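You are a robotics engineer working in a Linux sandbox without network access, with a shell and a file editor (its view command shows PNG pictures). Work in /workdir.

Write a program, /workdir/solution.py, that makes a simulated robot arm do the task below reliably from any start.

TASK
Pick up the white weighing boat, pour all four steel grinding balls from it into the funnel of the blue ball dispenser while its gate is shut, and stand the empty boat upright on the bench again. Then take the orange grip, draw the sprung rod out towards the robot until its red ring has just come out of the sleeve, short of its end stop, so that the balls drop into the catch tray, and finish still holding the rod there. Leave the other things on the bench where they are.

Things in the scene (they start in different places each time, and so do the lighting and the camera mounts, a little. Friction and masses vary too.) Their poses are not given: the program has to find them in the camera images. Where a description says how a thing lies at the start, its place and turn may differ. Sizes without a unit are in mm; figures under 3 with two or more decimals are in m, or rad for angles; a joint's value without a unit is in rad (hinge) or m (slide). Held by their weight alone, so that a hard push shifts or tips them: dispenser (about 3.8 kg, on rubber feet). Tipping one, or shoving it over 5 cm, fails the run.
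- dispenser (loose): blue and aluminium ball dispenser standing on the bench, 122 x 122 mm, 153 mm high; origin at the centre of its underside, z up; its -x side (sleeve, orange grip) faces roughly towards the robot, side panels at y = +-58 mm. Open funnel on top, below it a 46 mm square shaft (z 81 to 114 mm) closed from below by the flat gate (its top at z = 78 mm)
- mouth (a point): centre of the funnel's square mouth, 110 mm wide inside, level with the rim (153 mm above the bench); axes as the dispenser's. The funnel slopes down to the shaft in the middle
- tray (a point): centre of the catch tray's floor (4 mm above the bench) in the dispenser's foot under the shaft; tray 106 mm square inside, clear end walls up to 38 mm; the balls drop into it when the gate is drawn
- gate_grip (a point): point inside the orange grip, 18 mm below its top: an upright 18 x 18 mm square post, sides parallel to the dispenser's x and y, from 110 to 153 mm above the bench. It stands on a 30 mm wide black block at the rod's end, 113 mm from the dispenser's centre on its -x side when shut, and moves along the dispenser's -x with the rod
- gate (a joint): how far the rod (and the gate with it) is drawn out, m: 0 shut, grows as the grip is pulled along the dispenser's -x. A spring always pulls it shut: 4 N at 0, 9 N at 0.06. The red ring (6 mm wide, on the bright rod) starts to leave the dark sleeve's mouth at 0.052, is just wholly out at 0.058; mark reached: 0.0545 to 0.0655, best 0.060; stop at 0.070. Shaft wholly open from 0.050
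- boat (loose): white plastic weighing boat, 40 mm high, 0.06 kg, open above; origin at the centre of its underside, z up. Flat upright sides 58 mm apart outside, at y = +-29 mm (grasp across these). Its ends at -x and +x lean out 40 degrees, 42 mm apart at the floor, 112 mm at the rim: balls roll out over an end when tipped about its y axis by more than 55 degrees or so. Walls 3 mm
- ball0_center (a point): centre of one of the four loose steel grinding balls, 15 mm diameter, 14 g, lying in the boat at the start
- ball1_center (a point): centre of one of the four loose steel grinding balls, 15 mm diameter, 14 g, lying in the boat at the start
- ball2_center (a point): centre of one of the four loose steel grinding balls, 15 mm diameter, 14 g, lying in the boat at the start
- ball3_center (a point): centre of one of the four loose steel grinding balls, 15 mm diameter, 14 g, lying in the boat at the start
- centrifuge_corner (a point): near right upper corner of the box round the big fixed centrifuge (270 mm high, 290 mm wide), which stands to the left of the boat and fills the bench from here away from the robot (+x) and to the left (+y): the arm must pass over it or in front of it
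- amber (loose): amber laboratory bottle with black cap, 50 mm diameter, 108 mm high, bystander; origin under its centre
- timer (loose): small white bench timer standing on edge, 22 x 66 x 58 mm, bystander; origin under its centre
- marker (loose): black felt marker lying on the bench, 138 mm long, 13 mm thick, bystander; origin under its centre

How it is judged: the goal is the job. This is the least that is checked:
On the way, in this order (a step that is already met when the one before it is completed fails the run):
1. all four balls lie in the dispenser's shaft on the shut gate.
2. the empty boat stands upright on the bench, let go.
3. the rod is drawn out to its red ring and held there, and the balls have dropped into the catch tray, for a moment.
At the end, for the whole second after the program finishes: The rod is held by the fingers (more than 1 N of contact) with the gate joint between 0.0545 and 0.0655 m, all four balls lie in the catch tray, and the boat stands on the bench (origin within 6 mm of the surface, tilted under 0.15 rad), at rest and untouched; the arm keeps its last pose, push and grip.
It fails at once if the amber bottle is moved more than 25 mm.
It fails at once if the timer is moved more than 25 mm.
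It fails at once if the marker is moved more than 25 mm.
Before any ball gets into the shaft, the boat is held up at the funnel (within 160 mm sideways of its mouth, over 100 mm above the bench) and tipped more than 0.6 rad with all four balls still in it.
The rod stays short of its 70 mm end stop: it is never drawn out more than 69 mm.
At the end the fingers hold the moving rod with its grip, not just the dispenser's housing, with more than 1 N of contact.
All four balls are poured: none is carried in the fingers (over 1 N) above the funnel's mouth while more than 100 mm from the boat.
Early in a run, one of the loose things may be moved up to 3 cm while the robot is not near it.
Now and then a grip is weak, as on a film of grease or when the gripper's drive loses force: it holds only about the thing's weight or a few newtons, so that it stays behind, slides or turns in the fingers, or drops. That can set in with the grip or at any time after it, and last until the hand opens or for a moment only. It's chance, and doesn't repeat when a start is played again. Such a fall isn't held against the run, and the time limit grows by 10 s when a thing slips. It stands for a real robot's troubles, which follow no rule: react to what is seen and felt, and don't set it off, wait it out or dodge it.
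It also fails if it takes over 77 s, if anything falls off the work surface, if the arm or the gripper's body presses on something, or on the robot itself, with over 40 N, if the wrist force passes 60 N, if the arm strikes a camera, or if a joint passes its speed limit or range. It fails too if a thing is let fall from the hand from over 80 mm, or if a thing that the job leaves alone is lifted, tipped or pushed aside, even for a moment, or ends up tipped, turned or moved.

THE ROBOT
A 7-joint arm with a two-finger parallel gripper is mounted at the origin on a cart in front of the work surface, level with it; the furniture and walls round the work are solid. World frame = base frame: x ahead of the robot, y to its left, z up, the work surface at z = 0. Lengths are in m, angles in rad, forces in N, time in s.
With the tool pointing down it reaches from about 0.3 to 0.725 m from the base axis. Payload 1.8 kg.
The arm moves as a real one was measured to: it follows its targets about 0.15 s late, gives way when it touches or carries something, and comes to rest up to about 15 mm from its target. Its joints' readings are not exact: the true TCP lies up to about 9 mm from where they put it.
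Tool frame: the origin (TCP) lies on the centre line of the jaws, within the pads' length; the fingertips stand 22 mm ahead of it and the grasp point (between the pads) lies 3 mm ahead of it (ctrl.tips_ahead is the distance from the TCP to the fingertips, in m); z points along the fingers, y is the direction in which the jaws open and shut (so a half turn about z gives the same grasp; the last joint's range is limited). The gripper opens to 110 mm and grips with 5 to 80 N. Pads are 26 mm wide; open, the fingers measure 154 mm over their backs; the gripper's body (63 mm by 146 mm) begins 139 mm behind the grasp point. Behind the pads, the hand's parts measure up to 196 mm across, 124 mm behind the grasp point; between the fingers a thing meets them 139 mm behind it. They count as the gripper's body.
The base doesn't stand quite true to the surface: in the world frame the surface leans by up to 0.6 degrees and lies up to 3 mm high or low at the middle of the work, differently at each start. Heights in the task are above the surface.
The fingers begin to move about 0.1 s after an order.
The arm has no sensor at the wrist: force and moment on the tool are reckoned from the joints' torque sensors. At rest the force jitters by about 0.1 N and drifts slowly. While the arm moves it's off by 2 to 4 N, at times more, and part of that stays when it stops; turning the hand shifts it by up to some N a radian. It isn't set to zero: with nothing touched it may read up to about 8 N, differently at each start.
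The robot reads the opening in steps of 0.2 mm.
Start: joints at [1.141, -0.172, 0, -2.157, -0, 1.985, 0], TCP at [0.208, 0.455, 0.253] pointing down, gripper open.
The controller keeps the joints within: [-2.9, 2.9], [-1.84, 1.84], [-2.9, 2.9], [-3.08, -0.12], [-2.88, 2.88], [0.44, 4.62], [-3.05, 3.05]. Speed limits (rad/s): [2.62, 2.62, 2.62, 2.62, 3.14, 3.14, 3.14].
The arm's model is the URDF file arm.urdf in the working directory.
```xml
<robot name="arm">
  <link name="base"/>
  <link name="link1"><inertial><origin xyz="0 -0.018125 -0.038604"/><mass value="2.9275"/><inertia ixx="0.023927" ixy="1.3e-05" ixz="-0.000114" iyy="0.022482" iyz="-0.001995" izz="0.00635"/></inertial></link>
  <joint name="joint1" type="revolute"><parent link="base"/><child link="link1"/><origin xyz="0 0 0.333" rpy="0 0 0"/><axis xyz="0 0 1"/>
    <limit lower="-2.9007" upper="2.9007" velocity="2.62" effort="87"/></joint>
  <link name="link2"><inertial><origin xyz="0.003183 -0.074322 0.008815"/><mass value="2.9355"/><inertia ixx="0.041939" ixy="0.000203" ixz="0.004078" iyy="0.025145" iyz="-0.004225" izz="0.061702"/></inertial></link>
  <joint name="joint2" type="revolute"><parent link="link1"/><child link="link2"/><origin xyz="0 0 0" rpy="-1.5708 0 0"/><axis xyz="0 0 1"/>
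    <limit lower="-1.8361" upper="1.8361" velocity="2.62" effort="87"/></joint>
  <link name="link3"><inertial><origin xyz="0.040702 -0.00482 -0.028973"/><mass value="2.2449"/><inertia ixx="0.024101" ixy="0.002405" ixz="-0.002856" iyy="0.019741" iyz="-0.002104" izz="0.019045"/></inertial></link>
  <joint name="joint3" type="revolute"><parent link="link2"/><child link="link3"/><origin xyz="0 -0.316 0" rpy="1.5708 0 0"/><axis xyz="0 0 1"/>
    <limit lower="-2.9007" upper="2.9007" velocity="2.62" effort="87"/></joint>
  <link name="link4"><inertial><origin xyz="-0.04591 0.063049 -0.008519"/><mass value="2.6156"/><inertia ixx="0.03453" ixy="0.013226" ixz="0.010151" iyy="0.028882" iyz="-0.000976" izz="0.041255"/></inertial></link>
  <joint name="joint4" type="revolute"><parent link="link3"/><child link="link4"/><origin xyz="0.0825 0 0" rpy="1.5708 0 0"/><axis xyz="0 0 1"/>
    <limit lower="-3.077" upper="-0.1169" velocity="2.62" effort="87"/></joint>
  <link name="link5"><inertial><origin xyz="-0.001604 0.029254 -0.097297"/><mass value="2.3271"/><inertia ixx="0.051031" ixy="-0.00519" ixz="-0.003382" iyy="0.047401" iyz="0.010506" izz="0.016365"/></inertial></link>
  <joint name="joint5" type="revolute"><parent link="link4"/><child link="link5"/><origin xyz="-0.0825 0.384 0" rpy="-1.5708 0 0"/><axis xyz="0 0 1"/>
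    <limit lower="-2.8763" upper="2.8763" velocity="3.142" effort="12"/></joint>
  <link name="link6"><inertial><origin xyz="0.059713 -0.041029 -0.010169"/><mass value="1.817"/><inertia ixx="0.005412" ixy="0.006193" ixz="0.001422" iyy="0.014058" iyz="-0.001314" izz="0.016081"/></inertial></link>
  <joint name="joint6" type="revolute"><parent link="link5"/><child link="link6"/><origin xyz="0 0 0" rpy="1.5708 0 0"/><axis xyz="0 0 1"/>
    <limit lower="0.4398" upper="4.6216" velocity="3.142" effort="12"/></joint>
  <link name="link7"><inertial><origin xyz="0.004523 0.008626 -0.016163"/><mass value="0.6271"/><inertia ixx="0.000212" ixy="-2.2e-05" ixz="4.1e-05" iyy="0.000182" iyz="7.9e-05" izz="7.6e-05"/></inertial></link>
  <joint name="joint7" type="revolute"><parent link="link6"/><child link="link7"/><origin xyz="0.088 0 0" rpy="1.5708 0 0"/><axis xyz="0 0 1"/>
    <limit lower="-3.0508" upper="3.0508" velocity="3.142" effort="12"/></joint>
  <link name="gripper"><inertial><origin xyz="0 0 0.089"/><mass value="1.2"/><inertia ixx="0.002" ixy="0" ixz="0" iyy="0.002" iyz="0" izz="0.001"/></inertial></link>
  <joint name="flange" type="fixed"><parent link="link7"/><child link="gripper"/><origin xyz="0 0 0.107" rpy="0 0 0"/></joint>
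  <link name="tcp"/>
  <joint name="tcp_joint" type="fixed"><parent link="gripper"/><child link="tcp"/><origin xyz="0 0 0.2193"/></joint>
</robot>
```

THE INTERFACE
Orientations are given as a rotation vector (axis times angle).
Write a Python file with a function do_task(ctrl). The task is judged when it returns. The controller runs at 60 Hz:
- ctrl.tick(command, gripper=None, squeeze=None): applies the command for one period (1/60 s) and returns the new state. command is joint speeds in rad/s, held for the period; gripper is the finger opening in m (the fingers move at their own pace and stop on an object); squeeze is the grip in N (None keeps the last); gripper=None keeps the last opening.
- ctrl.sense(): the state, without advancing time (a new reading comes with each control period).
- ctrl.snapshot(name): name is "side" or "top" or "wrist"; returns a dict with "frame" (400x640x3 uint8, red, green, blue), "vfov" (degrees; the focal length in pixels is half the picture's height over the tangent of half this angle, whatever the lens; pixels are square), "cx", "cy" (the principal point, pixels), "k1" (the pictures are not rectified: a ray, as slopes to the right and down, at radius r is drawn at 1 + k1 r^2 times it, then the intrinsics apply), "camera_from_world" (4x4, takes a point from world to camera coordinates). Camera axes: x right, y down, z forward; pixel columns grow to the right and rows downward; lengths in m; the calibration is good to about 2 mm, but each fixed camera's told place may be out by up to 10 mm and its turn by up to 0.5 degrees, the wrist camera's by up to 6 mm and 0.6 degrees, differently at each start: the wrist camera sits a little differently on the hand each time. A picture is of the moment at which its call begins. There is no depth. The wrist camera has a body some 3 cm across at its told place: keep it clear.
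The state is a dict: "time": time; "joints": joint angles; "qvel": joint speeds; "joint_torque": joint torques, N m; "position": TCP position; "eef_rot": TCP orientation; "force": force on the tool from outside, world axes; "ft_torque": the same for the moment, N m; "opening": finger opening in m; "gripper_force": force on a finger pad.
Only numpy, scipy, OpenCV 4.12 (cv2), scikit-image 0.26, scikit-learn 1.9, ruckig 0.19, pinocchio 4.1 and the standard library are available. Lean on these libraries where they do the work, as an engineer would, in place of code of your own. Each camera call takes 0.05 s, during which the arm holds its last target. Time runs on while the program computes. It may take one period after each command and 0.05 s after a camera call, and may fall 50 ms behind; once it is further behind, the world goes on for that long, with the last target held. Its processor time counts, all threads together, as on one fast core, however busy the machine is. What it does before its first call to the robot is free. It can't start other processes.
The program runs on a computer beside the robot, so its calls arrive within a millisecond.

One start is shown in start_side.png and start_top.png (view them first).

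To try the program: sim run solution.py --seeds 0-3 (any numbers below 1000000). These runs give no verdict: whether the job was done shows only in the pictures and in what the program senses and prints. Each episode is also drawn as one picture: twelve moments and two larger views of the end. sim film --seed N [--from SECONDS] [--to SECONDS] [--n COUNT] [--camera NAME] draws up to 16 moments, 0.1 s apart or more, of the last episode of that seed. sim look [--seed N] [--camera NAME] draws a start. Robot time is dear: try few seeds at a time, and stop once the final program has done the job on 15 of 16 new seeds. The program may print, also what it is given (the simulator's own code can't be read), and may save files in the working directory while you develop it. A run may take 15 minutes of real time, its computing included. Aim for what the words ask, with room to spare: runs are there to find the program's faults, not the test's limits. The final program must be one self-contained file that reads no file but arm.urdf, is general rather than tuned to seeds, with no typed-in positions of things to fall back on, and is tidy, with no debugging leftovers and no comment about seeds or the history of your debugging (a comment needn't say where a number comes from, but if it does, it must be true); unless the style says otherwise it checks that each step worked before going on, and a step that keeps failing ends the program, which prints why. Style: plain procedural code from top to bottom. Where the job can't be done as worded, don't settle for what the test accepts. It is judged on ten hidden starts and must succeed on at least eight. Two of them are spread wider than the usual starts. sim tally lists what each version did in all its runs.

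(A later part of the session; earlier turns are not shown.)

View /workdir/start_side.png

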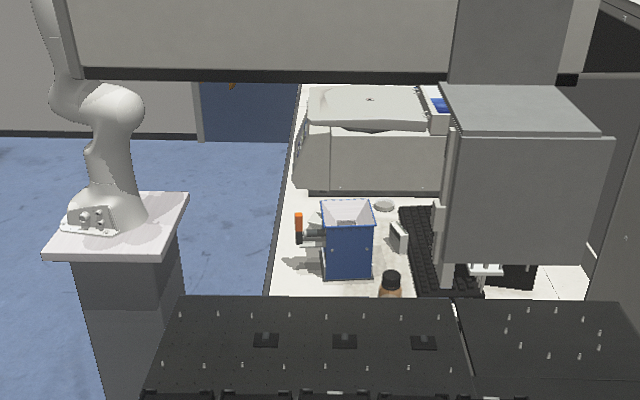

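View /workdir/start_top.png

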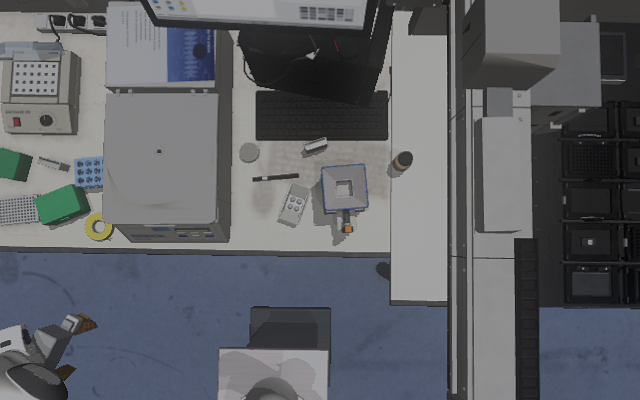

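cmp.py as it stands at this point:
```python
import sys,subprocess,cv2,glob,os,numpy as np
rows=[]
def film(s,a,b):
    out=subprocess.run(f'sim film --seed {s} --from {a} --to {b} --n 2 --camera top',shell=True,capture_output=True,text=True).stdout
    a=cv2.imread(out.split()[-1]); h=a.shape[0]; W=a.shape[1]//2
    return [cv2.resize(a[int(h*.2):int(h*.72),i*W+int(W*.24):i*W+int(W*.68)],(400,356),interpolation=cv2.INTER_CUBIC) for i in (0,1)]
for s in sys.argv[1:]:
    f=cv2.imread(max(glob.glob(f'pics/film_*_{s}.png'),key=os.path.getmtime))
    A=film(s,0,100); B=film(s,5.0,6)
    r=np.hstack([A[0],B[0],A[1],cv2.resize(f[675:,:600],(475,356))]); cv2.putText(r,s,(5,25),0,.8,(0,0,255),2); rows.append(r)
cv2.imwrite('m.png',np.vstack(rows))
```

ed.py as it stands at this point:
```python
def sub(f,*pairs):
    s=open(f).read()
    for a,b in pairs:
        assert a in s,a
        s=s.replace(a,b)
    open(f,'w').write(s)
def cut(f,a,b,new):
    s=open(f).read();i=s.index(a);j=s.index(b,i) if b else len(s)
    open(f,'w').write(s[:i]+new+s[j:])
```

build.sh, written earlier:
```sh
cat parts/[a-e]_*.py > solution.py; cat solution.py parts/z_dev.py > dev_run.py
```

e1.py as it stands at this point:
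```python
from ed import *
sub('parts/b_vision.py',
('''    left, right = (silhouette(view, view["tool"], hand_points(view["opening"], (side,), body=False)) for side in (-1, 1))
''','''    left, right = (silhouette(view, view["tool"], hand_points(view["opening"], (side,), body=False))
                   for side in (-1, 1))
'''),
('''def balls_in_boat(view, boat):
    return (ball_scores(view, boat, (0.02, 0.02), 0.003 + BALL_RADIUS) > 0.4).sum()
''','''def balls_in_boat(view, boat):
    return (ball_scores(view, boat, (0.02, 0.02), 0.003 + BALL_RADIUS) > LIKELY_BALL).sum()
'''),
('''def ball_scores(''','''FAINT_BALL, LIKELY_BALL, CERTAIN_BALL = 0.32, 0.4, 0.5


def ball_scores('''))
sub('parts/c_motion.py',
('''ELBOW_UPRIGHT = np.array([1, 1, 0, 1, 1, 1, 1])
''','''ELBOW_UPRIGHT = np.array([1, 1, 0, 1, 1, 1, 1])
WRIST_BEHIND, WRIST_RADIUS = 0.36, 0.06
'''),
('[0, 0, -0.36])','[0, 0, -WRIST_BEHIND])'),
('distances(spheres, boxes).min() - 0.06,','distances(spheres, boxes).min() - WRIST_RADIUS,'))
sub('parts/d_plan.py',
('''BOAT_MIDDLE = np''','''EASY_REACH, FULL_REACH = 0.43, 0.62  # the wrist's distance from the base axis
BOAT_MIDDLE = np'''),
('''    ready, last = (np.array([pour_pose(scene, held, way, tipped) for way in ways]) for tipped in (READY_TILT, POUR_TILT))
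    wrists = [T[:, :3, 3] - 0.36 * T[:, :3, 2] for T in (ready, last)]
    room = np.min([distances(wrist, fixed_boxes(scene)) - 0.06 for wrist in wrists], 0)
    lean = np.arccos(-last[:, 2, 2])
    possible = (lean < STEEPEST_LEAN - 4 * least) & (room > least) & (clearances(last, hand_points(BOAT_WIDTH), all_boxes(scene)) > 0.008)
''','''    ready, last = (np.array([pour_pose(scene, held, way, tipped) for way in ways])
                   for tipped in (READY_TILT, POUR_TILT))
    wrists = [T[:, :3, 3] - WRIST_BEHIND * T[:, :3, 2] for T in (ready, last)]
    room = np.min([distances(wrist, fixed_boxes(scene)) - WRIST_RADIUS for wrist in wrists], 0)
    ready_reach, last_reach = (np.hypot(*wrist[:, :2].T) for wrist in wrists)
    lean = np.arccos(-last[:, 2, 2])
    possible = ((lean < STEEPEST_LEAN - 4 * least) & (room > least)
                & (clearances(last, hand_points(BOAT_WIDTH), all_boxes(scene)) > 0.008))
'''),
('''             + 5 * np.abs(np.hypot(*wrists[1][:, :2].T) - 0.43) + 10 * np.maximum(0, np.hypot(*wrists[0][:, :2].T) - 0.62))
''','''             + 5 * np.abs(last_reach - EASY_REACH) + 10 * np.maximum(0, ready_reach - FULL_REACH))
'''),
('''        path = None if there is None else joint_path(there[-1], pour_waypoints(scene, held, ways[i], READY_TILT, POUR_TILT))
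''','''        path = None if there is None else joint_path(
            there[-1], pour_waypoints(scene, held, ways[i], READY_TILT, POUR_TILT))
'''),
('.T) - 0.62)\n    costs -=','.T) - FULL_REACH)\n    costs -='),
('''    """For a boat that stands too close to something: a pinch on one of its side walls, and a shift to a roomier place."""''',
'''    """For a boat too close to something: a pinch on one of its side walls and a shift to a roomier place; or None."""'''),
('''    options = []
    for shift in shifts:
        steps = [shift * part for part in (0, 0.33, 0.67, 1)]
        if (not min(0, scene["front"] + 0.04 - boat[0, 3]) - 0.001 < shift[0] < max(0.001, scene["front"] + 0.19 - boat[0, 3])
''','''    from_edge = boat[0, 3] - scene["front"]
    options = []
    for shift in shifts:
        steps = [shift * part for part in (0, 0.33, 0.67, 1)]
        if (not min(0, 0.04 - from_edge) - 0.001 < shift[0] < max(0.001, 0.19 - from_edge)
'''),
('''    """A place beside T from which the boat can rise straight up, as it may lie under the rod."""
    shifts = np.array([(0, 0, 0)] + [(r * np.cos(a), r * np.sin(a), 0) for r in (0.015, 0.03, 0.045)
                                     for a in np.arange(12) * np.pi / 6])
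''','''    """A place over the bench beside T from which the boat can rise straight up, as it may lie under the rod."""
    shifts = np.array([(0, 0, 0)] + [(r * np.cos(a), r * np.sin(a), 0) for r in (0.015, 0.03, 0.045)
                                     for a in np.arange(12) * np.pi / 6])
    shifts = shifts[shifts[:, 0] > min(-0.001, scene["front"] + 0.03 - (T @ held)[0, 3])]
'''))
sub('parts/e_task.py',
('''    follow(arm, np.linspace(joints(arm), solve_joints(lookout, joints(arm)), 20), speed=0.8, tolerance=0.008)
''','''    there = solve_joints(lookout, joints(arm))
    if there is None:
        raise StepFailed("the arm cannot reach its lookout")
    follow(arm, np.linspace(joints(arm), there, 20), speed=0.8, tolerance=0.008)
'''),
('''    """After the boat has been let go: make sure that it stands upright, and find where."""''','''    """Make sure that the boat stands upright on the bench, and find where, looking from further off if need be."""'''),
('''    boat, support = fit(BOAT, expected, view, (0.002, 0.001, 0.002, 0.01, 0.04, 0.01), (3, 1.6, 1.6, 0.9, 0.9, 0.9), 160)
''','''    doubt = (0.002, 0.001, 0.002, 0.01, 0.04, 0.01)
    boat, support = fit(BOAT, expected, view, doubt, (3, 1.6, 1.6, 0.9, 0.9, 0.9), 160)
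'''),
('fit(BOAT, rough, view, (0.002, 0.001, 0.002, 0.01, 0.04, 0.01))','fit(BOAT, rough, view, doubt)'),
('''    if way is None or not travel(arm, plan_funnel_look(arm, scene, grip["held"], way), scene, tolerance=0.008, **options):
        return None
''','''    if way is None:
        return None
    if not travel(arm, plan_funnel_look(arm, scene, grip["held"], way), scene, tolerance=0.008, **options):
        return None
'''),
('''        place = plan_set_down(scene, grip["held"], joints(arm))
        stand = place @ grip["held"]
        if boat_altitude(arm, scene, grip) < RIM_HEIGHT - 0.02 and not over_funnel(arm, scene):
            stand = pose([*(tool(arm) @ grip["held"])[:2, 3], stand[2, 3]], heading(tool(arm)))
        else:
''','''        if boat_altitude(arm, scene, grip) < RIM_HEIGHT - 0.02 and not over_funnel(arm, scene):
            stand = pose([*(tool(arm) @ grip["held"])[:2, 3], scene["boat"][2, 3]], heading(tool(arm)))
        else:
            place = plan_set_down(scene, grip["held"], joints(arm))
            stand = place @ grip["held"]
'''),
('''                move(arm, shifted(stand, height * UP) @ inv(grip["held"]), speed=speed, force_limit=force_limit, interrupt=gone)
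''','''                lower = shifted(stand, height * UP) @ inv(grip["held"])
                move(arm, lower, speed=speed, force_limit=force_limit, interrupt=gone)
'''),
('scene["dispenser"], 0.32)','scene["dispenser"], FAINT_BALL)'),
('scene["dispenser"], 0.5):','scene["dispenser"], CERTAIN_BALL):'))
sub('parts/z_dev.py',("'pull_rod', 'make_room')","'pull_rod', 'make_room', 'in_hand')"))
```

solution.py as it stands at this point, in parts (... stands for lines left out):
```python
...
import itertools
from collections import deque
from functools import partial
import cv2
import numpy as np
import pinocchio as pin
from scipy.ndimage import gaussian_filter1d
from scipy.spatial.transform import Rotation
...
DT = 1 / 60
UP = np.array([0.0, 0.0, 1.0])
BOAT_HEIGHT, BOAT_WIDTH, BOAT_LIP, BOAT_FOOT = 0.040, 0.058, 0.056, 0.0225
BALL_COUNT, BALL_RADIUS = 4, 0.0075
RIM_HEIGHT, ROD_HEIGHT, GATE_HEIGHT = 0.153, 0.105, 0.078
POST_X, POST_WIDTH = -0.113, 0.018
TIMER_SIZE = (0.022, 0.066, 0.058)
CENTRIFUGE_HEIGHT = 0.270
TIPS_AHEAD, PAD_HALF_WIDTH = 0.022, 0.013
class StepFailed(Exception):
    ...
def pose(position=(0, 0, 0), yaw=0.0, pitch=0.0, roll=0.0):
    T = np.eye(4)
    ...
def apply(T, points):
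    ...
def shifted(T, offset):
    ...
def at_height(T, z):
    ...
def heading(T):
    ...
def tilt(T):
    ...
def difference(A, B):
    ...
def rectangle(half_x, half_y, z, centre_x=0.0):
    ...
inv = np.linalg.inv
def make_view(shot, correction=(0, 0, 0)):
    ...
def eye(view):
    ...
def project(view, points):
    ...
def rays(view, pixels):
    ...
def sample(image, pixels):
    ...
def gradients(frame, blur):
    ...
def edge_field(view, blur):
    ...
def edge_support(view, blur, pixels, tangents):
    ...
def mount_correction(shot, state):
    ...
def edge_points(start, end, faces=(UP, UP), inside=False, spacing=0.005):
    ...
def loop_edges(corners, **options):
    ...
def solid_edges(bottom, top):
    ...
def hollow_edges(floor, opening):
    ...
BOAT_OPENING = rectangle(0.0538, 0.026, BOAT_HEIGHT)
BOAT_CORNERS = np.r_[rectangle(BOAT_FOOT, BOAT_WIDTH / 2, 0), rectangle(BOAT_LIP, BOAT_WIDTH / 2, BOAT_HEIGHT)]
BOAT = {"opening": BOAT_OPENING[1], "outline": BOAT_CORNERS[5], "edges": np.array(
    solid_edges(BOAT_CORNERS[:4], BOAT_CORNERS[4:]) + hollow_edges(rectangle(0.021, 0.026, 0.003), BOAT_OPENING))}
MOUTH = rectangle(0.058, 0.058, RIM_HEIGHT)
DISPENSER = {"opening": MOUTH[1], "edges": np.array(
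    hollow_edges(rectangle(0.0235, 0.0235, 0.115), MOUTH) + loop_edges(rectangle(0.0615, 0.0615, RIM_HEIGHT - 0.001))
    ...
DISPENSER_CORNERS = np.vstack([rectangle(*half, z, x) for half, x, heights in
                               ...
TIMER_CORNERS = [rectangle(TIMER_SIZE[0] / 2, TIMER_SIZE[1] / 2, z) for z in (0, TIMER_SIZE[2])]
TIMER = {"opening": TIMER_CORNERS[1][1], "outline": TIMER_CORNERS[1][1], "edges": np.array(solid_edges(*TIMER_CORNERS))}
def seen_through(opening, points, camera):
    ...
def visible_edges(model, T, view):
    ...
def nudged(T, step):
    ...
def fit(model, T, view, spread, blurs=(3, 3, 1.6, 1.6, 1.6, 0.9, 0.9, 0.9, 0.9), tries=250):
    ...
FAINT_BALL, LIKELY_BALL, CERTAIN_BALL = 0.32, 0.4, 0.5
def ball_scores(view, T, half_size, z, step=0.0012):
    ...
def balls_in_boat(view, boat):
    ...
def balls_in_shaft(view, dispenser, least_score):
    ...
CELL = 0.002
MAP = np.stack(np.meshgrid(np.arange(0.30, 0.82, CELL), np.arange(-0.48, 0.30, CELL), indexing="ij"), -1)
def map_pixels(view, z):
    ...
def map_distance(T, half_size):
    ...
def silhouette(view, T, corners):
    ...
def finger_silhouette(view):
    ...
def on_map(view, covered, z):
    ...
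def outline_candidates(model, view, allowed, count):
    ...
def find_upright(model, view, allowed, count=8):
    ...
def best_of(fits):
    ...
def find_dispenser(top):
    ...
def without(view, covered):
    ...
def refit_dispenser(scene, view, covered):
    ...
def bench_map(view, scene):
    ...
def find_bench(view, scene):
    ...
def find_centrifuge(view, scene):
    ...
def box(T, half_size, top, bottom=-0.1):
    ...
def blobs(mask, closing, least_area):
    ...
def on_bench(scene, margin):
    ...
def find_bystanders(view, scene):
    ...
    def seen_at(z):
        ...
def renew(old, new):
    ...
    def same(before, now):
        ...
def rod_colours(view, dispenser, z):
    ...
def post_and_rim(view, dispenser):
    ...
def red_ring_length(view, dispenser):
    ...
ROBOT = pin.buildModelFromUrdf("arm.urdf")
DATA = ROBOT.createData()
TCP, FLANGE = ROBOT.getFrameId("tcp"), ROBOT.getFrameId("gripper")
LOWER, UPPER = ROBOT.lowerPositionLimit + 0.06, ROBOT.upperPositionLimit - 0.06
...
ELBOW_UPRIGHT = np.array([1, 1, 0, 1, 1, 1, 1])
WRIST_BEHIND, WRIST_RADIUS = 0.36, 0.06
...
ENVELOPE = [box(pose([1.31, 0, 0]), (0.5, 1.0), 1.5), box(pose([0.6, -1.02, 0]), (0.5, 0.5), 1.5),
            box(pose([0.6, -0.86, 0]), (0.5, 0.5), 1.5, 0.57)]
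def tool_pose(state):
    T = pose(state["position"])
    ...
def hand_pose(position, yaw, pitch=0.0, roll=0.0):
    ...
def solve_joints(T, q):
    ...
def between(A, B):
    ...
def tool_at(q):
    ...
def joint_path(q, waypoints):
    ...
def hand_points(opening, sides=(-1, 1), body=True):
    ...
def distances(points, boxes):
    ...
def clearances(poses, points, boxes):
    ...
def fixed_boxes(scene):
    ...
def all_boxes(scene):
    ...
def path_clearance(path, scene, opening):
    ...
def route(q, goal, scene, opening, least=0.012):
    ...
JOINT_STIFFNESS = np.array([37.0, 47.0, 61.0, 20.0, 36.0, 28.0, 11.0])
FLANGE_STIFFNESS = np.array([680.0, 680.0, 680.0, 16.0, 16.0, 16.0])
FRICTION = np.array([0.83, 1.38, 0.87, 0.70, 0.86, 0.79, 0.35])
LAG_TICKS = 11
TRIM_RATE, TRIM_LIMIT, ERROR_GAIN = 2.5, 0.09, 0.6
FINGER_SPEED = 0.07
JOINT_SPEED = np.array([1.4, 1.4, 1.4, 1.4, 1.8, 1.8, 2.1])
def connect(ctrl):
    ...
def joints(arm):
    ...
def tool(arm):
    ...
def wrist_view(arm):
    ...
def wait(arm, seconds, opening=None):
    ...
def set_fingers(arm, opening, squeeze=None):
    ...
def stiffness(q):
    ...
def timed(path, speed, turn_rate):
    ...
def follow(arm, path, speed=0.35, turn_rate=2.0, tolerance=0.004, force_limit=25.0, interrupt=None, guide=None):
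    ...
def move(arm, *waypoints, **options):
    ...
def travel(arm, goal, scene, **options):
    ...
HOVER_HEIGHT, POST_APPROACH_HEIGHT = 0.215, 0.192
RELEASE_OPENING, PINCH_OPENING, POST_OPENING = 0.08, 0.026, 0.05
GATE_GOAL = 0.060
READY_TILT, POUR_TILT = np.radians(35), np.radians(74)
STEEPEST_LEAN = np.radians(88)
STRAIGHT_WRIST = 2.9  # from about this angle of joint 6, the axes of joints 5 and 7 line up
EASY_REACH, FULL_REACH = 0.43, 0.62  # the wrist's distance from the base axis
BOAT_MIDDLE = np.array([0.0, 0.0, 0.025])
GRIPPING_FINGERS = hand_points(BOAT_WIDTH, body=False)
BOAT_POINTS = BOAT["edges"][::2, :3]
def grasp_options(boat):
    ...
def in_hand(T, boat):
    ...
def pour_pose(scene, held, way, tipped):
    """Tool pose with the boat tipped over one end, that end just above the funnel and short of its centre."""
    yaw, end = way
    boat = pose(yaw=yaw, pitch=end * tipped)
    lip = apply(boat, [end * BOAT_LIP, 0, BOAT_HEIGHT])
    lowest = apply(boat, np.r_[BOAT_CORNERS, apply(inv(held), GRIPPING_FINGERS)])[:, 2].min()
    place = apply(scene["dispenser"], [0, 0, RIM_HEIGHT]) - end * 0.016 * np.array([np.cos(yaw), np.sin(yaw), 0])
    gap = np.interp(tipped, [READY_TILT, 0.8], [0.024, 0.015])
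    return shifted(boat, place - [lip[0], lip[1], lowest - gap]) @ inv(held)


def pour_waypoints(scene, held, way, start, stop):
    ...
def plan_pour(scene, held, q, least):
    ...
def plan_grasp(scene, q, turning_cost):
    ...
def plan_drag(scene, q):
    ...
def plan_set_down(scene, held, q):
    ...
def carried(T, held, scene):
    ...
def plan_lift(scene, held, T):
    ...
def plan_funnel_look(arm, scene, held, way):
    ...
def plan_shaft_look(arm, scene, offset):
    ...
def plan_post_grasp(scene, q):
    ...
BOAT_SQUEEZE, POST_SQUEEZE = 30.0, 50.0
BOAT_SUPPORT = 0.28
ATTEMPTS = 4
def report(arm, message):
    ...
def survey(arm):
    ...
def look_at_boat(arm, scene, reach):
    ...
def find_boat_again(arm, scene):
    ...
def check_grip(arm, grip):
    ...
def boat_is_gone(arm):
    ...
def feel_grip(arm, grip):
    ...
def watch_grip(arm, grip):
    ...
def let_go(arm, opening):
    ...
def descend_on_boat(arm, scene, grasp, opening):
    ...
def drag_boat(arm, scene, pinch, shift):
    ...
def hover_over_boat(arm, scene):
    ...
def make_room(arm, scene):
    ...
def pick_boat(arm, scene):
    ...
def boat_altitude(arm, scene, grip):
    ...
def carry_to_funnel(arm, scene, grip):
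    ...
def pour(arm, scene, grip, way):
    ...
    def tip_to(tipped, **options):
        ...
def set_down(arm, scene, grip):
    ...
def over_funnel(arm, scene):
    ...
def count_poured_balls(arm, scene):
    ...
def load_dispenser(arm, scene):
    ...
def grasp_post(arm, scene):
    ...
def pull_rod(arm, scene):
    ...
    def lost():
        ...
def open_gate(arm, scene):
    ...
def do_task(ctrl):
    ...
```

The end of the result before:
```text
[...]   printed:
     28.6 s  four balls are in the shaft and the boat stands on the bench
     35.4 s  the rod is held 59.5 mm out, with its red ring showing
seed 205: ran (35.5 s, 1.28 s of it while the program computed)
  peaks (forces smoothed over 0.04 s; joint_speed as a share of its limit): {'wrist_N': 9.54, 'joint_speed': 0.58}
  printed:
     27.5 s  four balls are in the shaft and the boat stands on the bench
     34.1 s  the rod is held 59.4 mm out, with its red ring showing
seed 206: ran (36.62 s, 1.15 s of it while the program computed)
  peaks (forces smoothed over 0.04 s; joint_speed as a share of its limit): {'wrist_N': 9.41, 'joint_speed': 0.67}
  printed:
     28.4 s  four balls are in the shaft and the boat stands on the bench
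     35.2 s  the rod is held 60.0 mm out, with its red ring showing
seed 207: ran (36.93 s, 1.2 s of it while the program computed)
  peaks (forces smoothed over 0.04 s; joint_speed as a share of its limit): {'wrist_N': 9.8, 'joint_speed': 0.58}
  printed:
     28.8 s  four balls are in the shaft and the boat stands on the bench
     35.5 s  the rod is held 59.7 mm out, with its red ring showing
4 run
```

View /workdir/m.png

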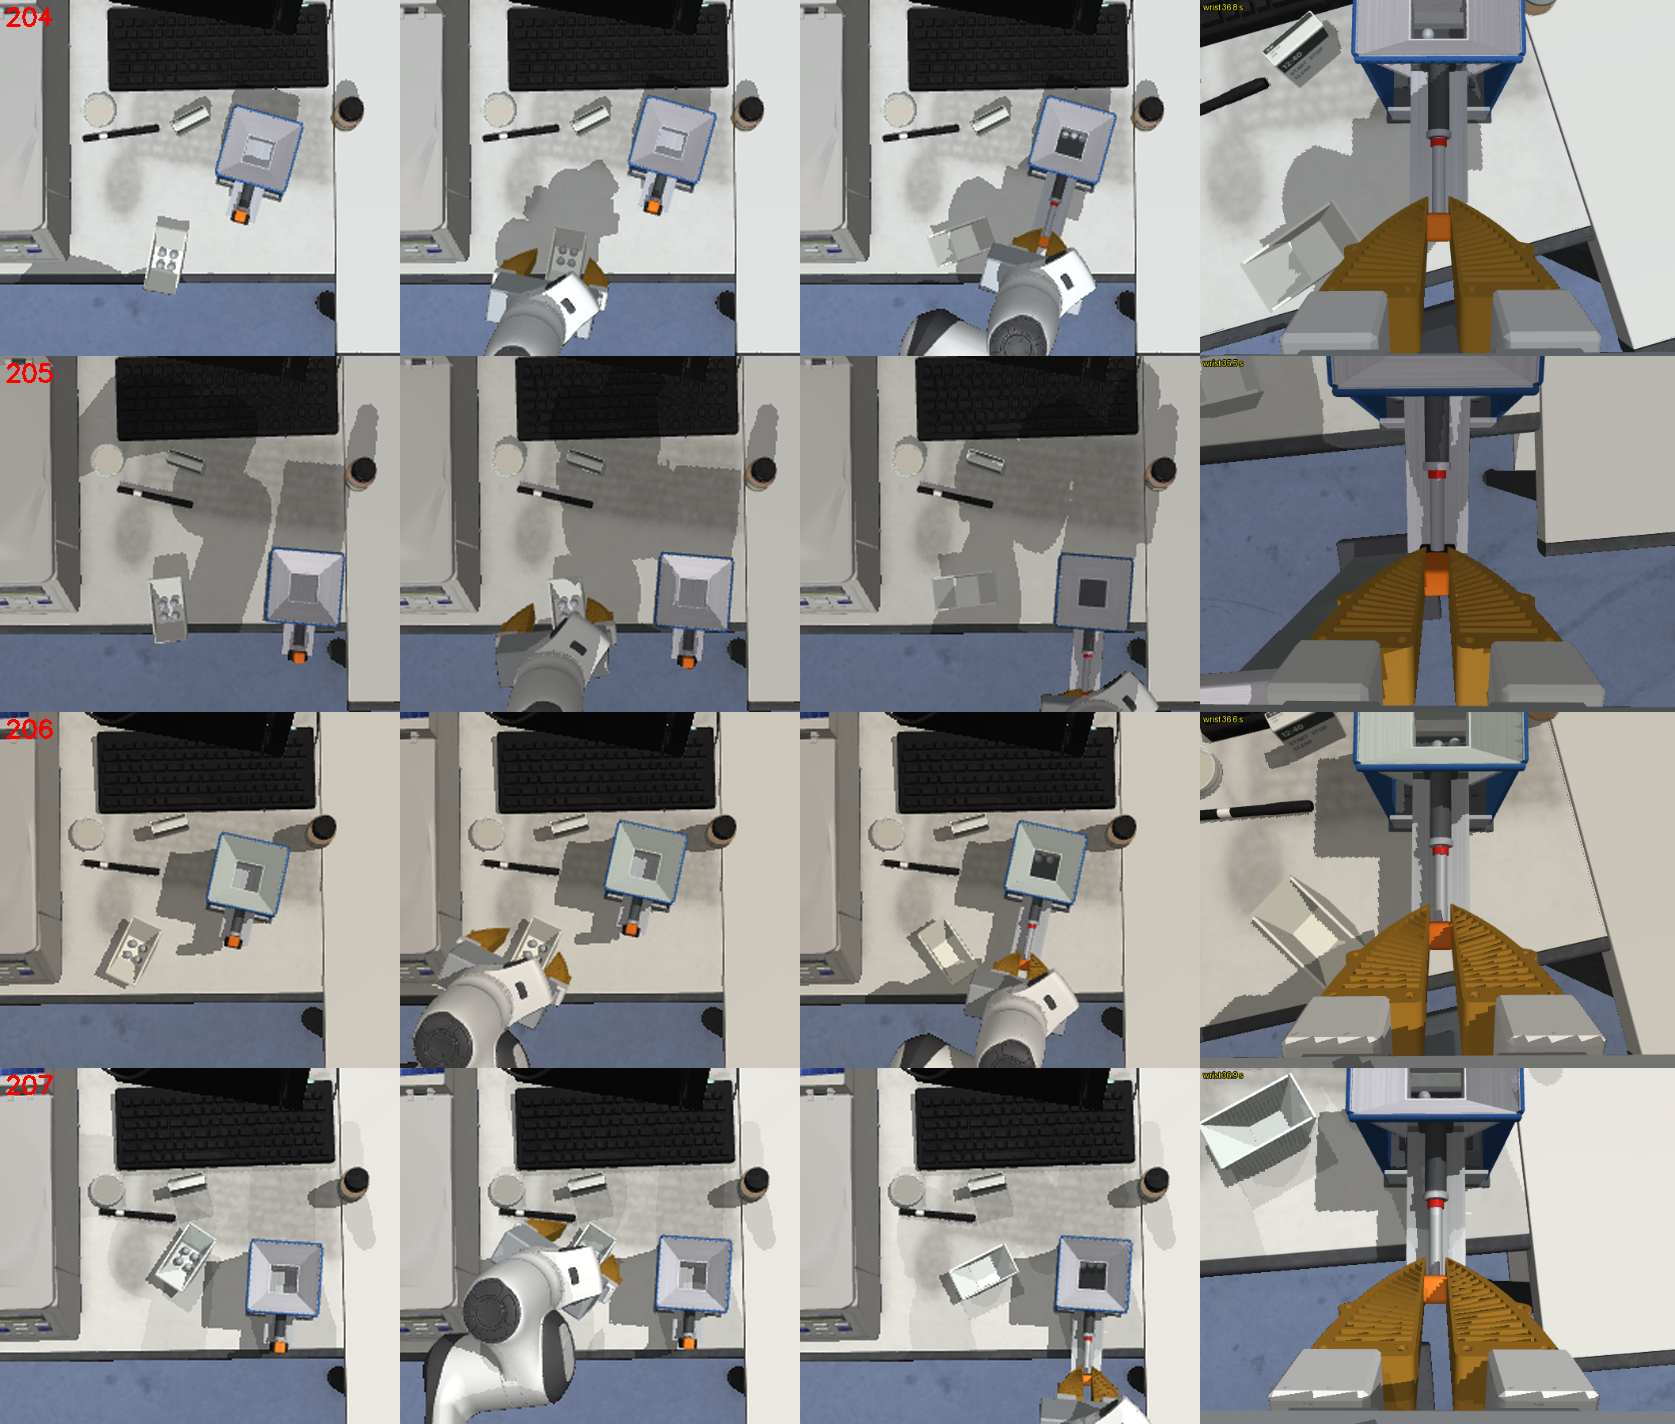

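```bash
cd /workdir && sim run solution.py --seeds 208-211 | grep -v drawn && python cmp.py 208 209 210 211
```

View /workdir/m.png

```text
seed 208: ran (37.91 s, 1.23 s of it while the program computed)
  peaks (forces smoothed over 0.04 s; joint_speed as a share of its limit): {'wrist_N': 9.54, 'joint_speed': 0.67}
  printed:
     29.7 s  four balls are in the shaft and the boat stands on the bench
     36.5 s  the rod is held 60.3 mm out, with its red ring showing
seed 209: ran (37.88 s, 1.33 s of it while the program computed)
  peaks (forces smoothed over 0.04 s; joint_speed as a share of its limit): {'wrist_N': 9.7, 'joint_speed': 0.65}
  printed:
     29.6 s  four balls are in the shaft and the boat stands on the bench
     36.5 s  the rod is held 59.7 mm out, with its red ring showing
seed 210: ran (36.71 s, 1.39 s of it while the program computed)
  peaks (forces smoothed over 0.04 s; joint_speed as a share of its limit): {'wrist_N': 10.76, 'joint_speed': 0.57}
  printed:
     28.7 s  four balls are in the shaft and the boat stands on the bench
     35.3 s  the rod is held 59.4 mm out, with its red ring showing
seed 211: ran (47.96 s, 1.49 s of it while the program computed)
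  peaks (forces smoothed over 0.04 s; joint_speed as a share of its limit): {'wrist_N': 9.43, 'joint_speed': 0.66}
  printed:
     11.6 s  the boat slipped
     39.9 s  four balls are in the shaft and the boat stands on the bench
     46.6 s  the rod is held 59.8 mm out, with its red ring showing
4 run
```

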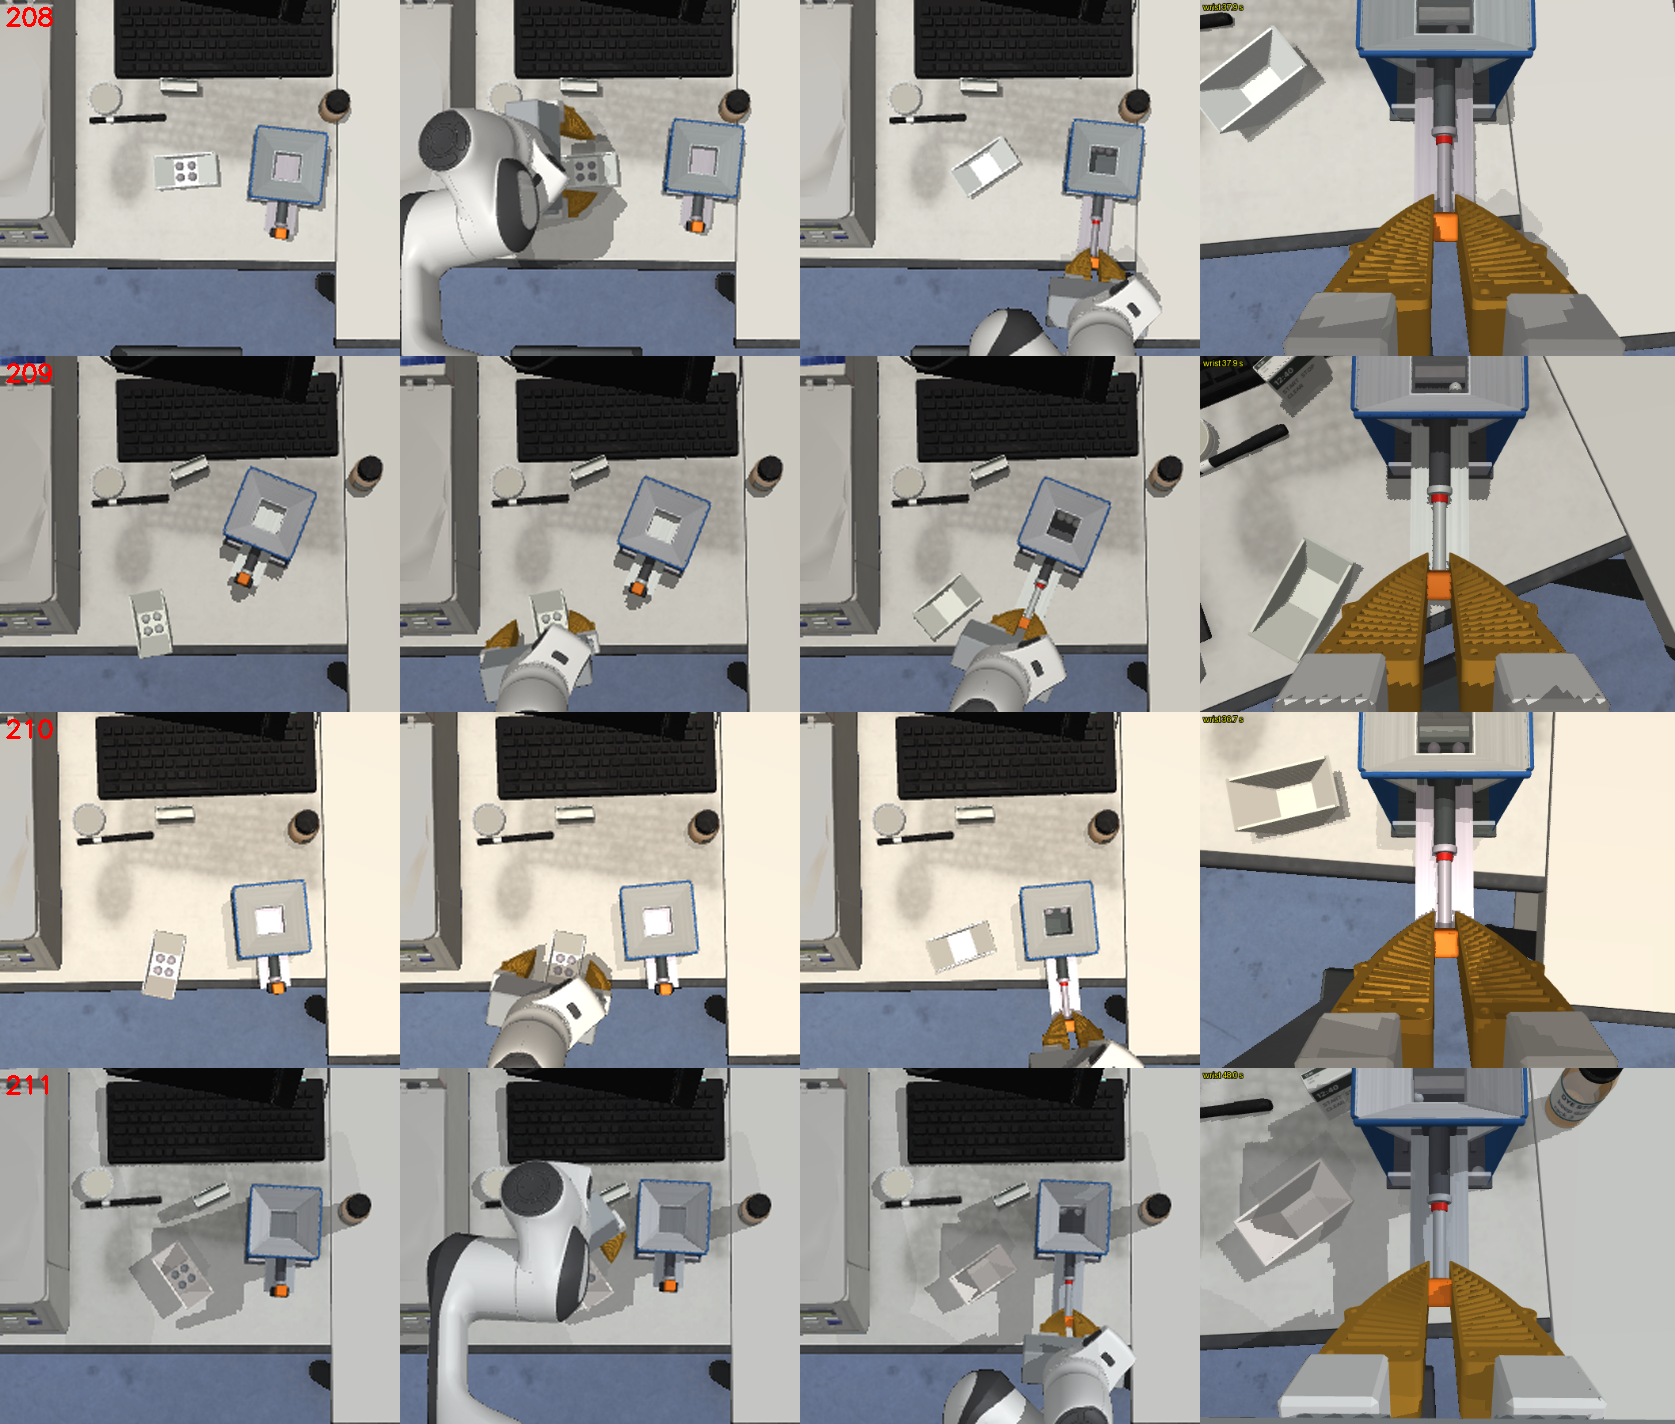

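```bash
cd /workdir && sim film --seed 211 --from 9.5 --to 15 --n 12 --camera wrist | tee /tmp/o; cp $(awk '{print $NF}' /tmp/o) slip.png; sim run solution.py --seeds 212-215 | grep -v drawn && python cmp.py 212 213 214 215
```

View /workdir/slip.png

View /workdir/m.png

```text
picture: /workdir/pics/part_33_211.png
seed 212: ran (35.26 s, 1.21 s of it while the program computed)
  peaks (forces smoothed over 0.04 s; joint_speed as a share of its limit): {'wrist_N': 9.53, 'joint_speed': 0.68}
  printed:
     27.3 s  four balls are in the shaft and the boat stands on the bench
     33.9 s  the rod is held 59.1 mm out, with its red ring showing
seed 213: ran (35.38 s, 1.38 s of it while the program computed)
  peaks (forces smoothed over 0.04 s; joint_speed as a share of its limit): {'wrist_N': 9.4, 'joint_speed': 0.6}
  printed:
     27.1 s  four balls are in the shaft and the boat stands on the bench
     34.0 s  the rod is held 59.7 mm out, with its red ring showing
seed 214: ran (36.64 s, 1.29 s of it while the program computed)
  peaks (forces smoothed over 0.04 s; joint_speed as a share of its limit): {'wrist_N': 9.39, 'joint_speed': 0.59}
  printed:
     28.5 s  four balls are in the shaft and the boat stands on the bench
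     35.2 s  the rod is held 60.0 mm out, with its red ring showing
seed 215: ran (36.58 s, 1.41 s of it while the program computed)
  peaks (forces smoothed over 0.04 s; joint_speed as a share of its limit): {'wrist_N': 9.53, 'joint_speed': 0.69}
  printed:
     27.7 s  four balls are in the shaft and the boat stands on the bench
     35.2 s  the rod is held 59.2 mm out, with its red ring showing
4 run
```

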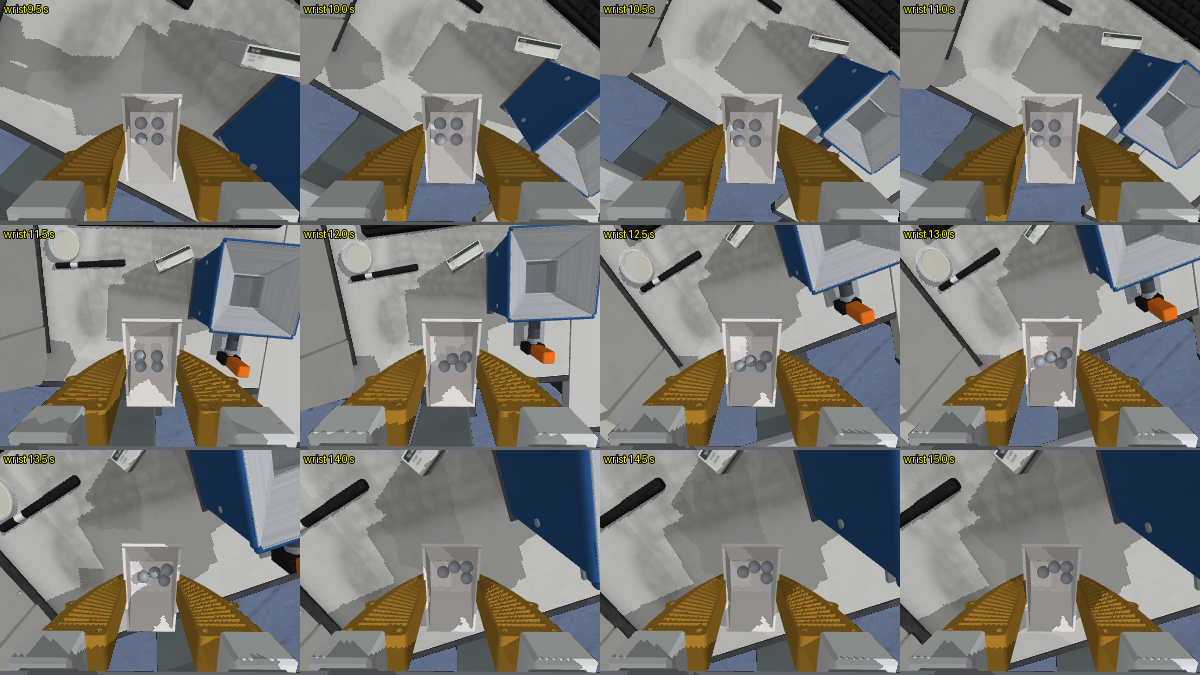

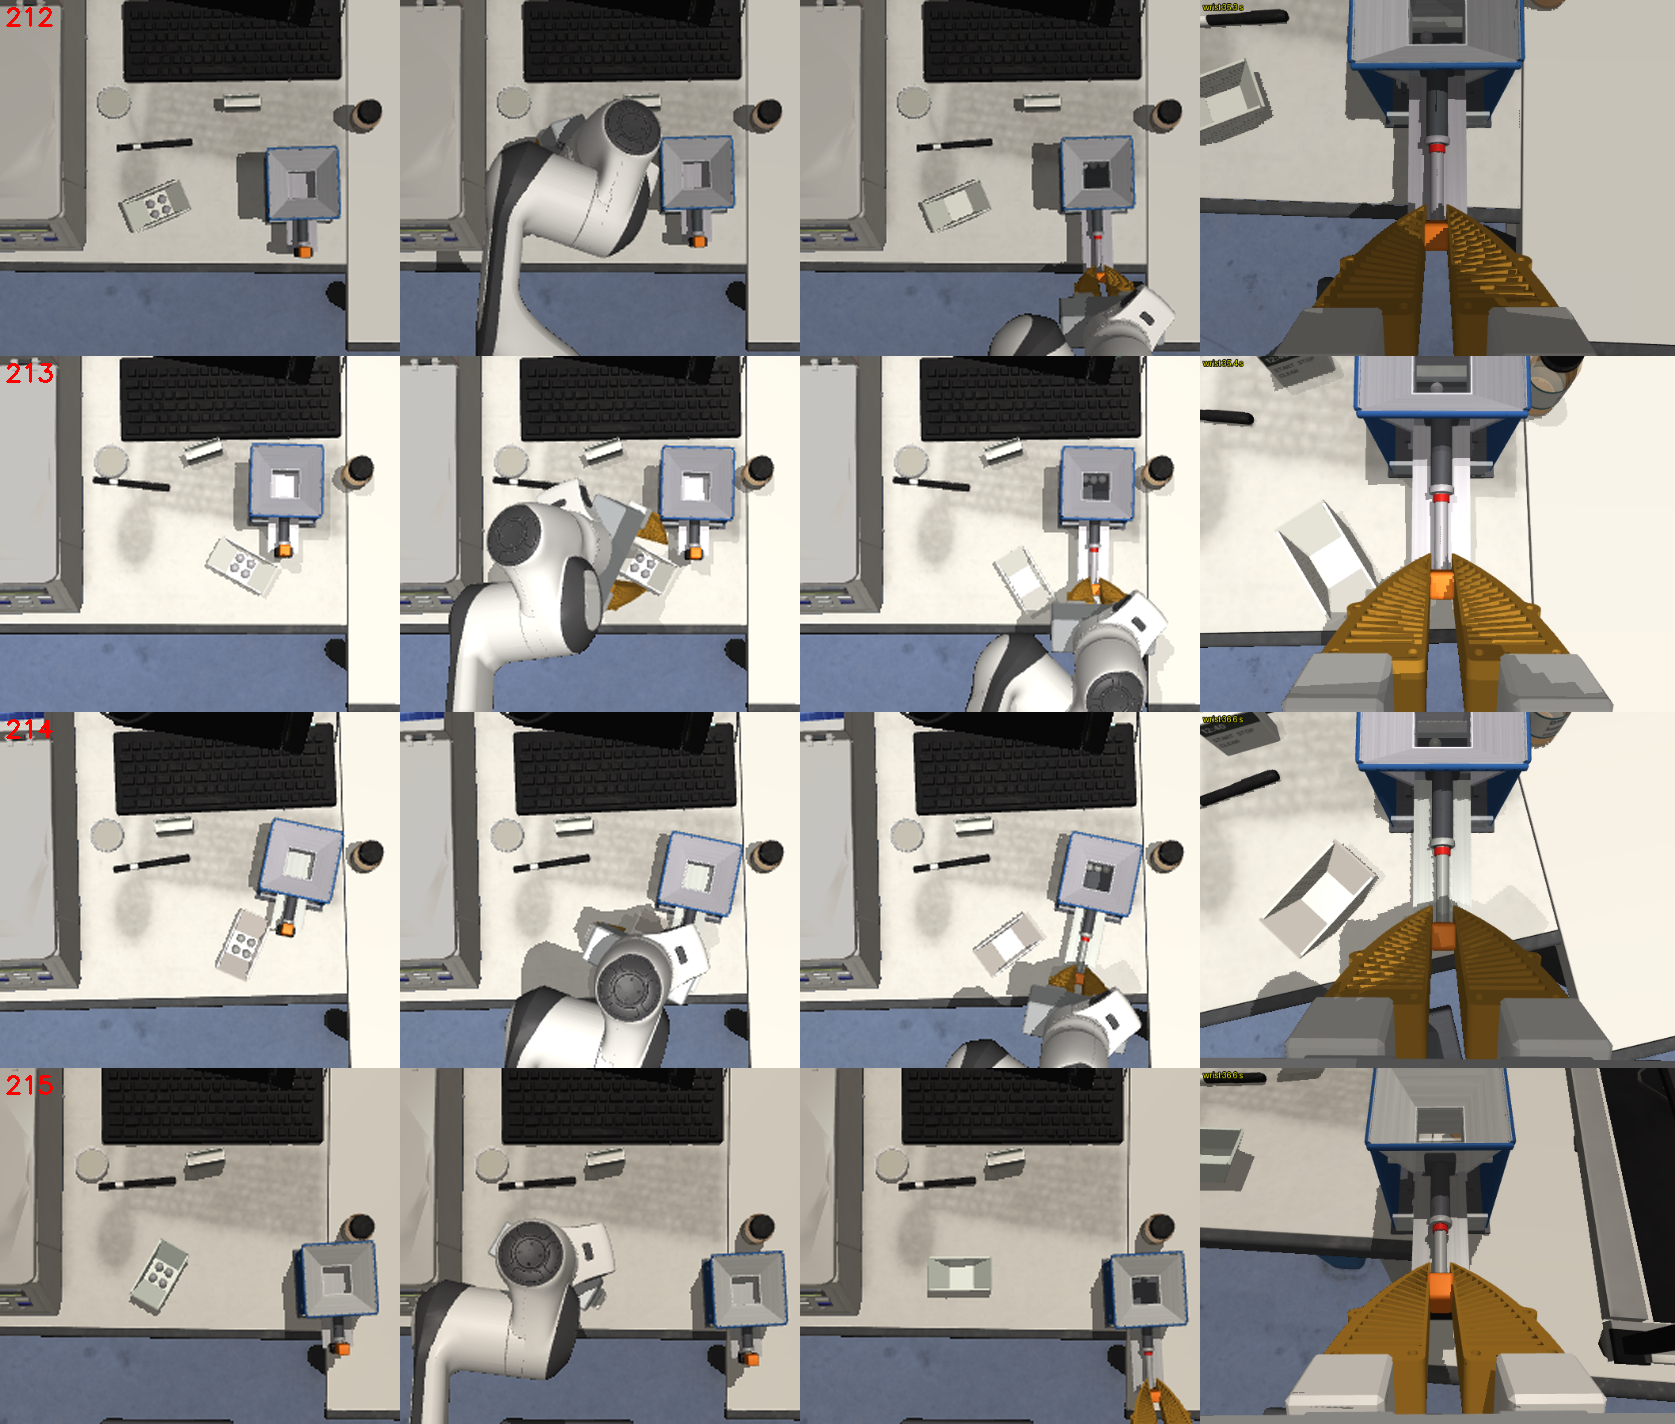

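```bash
cd /workdir && md5sum solution.py && wc -l solution.py && grep -niE 'seed|debug|todo|open\(|pickle' solution.py; sim tally
```

```text
301f6bf0ceb72836272417746207cf5d  solution.py
1339 solution.py
versions 1-3: 11 runs
version 4, probe3.py: 8 runs, on seeds 6,10-11,19,23,33,36,44; peak wrist force 4 N, highest fall 0 mm, largest shift of a thing to be left alone 0 mm
version 5, probe4.py: 1 runs, on seeds 1; peak wrist force 7 N, highest fall 0 mm, largest shift of a thing to be left alone 0 mm
version 6, dev_run.py: 1 runs, on seeds 4; peak wrist force 12 N, highest fall 60 mm, largest shift of a thing to be left alone 0 mm
version 7, dev_run.py: 1 runs, on seeds 36; peak wrist force 12 N, highest fall 0 mm, largest shift of a thing to be left alone 0 mm
version 8, dev_run.py: 1 runs, on seeds 36; peak wrist force 10 N, highest fall 64 mm, largest shift of a thing to be left alone 0 mm
version 9, dev_run.py: 5 runs, on seeds 11,13,19,38,45; peak wrist force 12 N, highest fall 68 mm, largest shift of a thing to be left alone 0 mm
version 10, dev_run.py: 4 runs, on seeds 11,13,19,38; peak wrist force 10 N, highest fall 71 mm, largest shift of a thing to be left alone 0 mm
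version 11, dev_run.py: 6 runs, on seeds 2,10,13,20,28,43; peak wrist force 10 N, highest fall 68 mm, largest shift of a thing to be left alone 0 mm
version 12, dev_run.py: 4 runs, on seeds 100-103; peak wrist force 11 N, highest fall 131 mm, largest shift of a thing to be left alone 15 mm
version 13, dev_run.py: 2 runs, on seeds 101,104; peak wrist force 10 N, highest fall 73 mm, largest shift of a thing to be left alone 0 mm
version 14, dev_run.py: 1 runs, on seeds 104; peak wrist force 10 N, highest fall 54 mm, largest shift of a thing to be left alone 0 mm
version 15, solution.py as it stands: 16 runs, on seeds 200-215; peak wrist force 11 N, highest fall 79 mm, largest shift of a thing to be left alone 0 mm
```

```bash
cd /workdir && sim tally --help | head; cat > t20.py <<'EOF'
import numpy as np
rng=np.random.default_rng(0)
def gap(p):
    # distance of ball centre from funnel/shaft/gate
    d=p[...,2]-.078
    for a in (0,1):
        x=np.abs(p[...,a]); z=p[...,2]
        for A,B in (((.023,.081),(.023,.115)),((.023,.115),(.055,.153))):
            A=np.array(A);B=np.array(B);P=np.stack([x,z],-1)
            t=np.clip((P-A)@(B-A)/((B-A)@(B-A)),0,1)
            d=np.minimum(d,np.linalg.norm(P-A-t[...,None]*(B-A),axis=-1))
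    return d
for off,g in ((-.016,.015),(-.005,.015),(0,.015),(.004,.015),(.008,.015),(.004,.012),(.008,.012)):
    N=4000;yaw=rng.uniform(0,np.pi/2,N);v=rng.uniform(.2,.4,N);sl=rng.uniform(.15,.4,N)
    t=np.linspace(0,.16,160)[:,None]
    x=off+rng.normal(0,.003,N)+.002+v*np.cos(sl)*t;y=rng.uniform(-.018,.018,N)+rng.normal(0,.003,N)+0*t
    z0=.153+g+.009+rng.normal(0,.002,N);z=z0-v*np.sin(sl)*t-4.905*t*t
    P=np.stack([x*np.cos(yaw)-y*np.sin(yaw),x*np.sin(yaw)+y*np.cos(yaw),z],-1)
    i=np.argmax(gap(P)<.0075,0);L=P[i,np.arange(N)];f=z0-L[:,2]
    print(off,g,'fall(max of 4) mm',np.percentile(f.reshape(-1,4).max(1)*1000,[5,50,95,100]).round(),'landing out',np.percentile(np.abs(L[:,:2]).max(1)*1000,[50,99,100]).round())
EOF
python t20.py
```

```text
usage: sim tally [-h] [program]

positional arguments:
  program

options:
  -h, --help  show this help message and exit
-0.016 0.015 fall(max of 4) mm [58. 89. 95. 98.] landing out [17. 26. 30.]
-0.005 0.015 fall(max of 4) mm [50. 56. 71. 96.] landing out [24. 33. 37.]
0 0.015 fall(max of 4) mm [46. 53. 59. 84.] landing out [26. 36. 43.]
0.004 0.015 fall(max of 4) mm [43. 49. 56. 62.] landing out [29. 38. 42.]
0.008 0.015 fall(max of 4) mm [40. 46. 53. 58.] landing out [32. 41. 43.]
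0.004 0.012 fall(max of 4) mm [41. 47. 53. 57.] landing out [29. 38. 41.]
0.008 0.012 fall(max of 4) mm [37. 44. 50. 55.] landing out [31. 40. 44.]
```

```bash
cd /workdir && for k in 0 1; do OMP_NUM_THREADS=1 python t14.py $k > /tmp/old$k 2>&1 & done; wait
python - <<'EOF'
from ed import *
sub('parts/d_plan.py',
('''    """Tool pose with the boat tipped over one end, that end just above the funnel and short of its centre."""''',
'''    """Tool pose with the boat tipped over one end, that end just above the funnel.

    The lip is a little past the centre, so that the balls drop only as far as the opposite slope, not down the shaft.
    """'''),
('RIM_HEIGHT]) - end * 0.016 *','RIM_HEIGHT]) + end * 0.003 *'))
EOF
sh build.sh; awk 'length>120{print FILENAME":"NR}' solution.py; for k in 0 1; do OMP_NUM_THREADS=1 python t14.py $k > /tmp/new$k 2>&1 & done; wait; tail -n 8 /tmp/old? /tmp/new?
```

```text
==> /tmp/old0 <==
0 [0.222 0.359 1.049]

==> /tmp/old1 <==
drag room -0.009 False [ 0.563 -0.101] -0.29 [0.597 0.014] 2.7
4 [0.25  0.43  1.218]

==> /tmp/new0 <==
0 [0.228 0.319 0.876]

==> /tmp/new1 <==
drag room -0.009 False [ 0.563 -0.101] -0.29 [0.597 0.014] 2.7
4 [0.248 0.341 1.147]
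```

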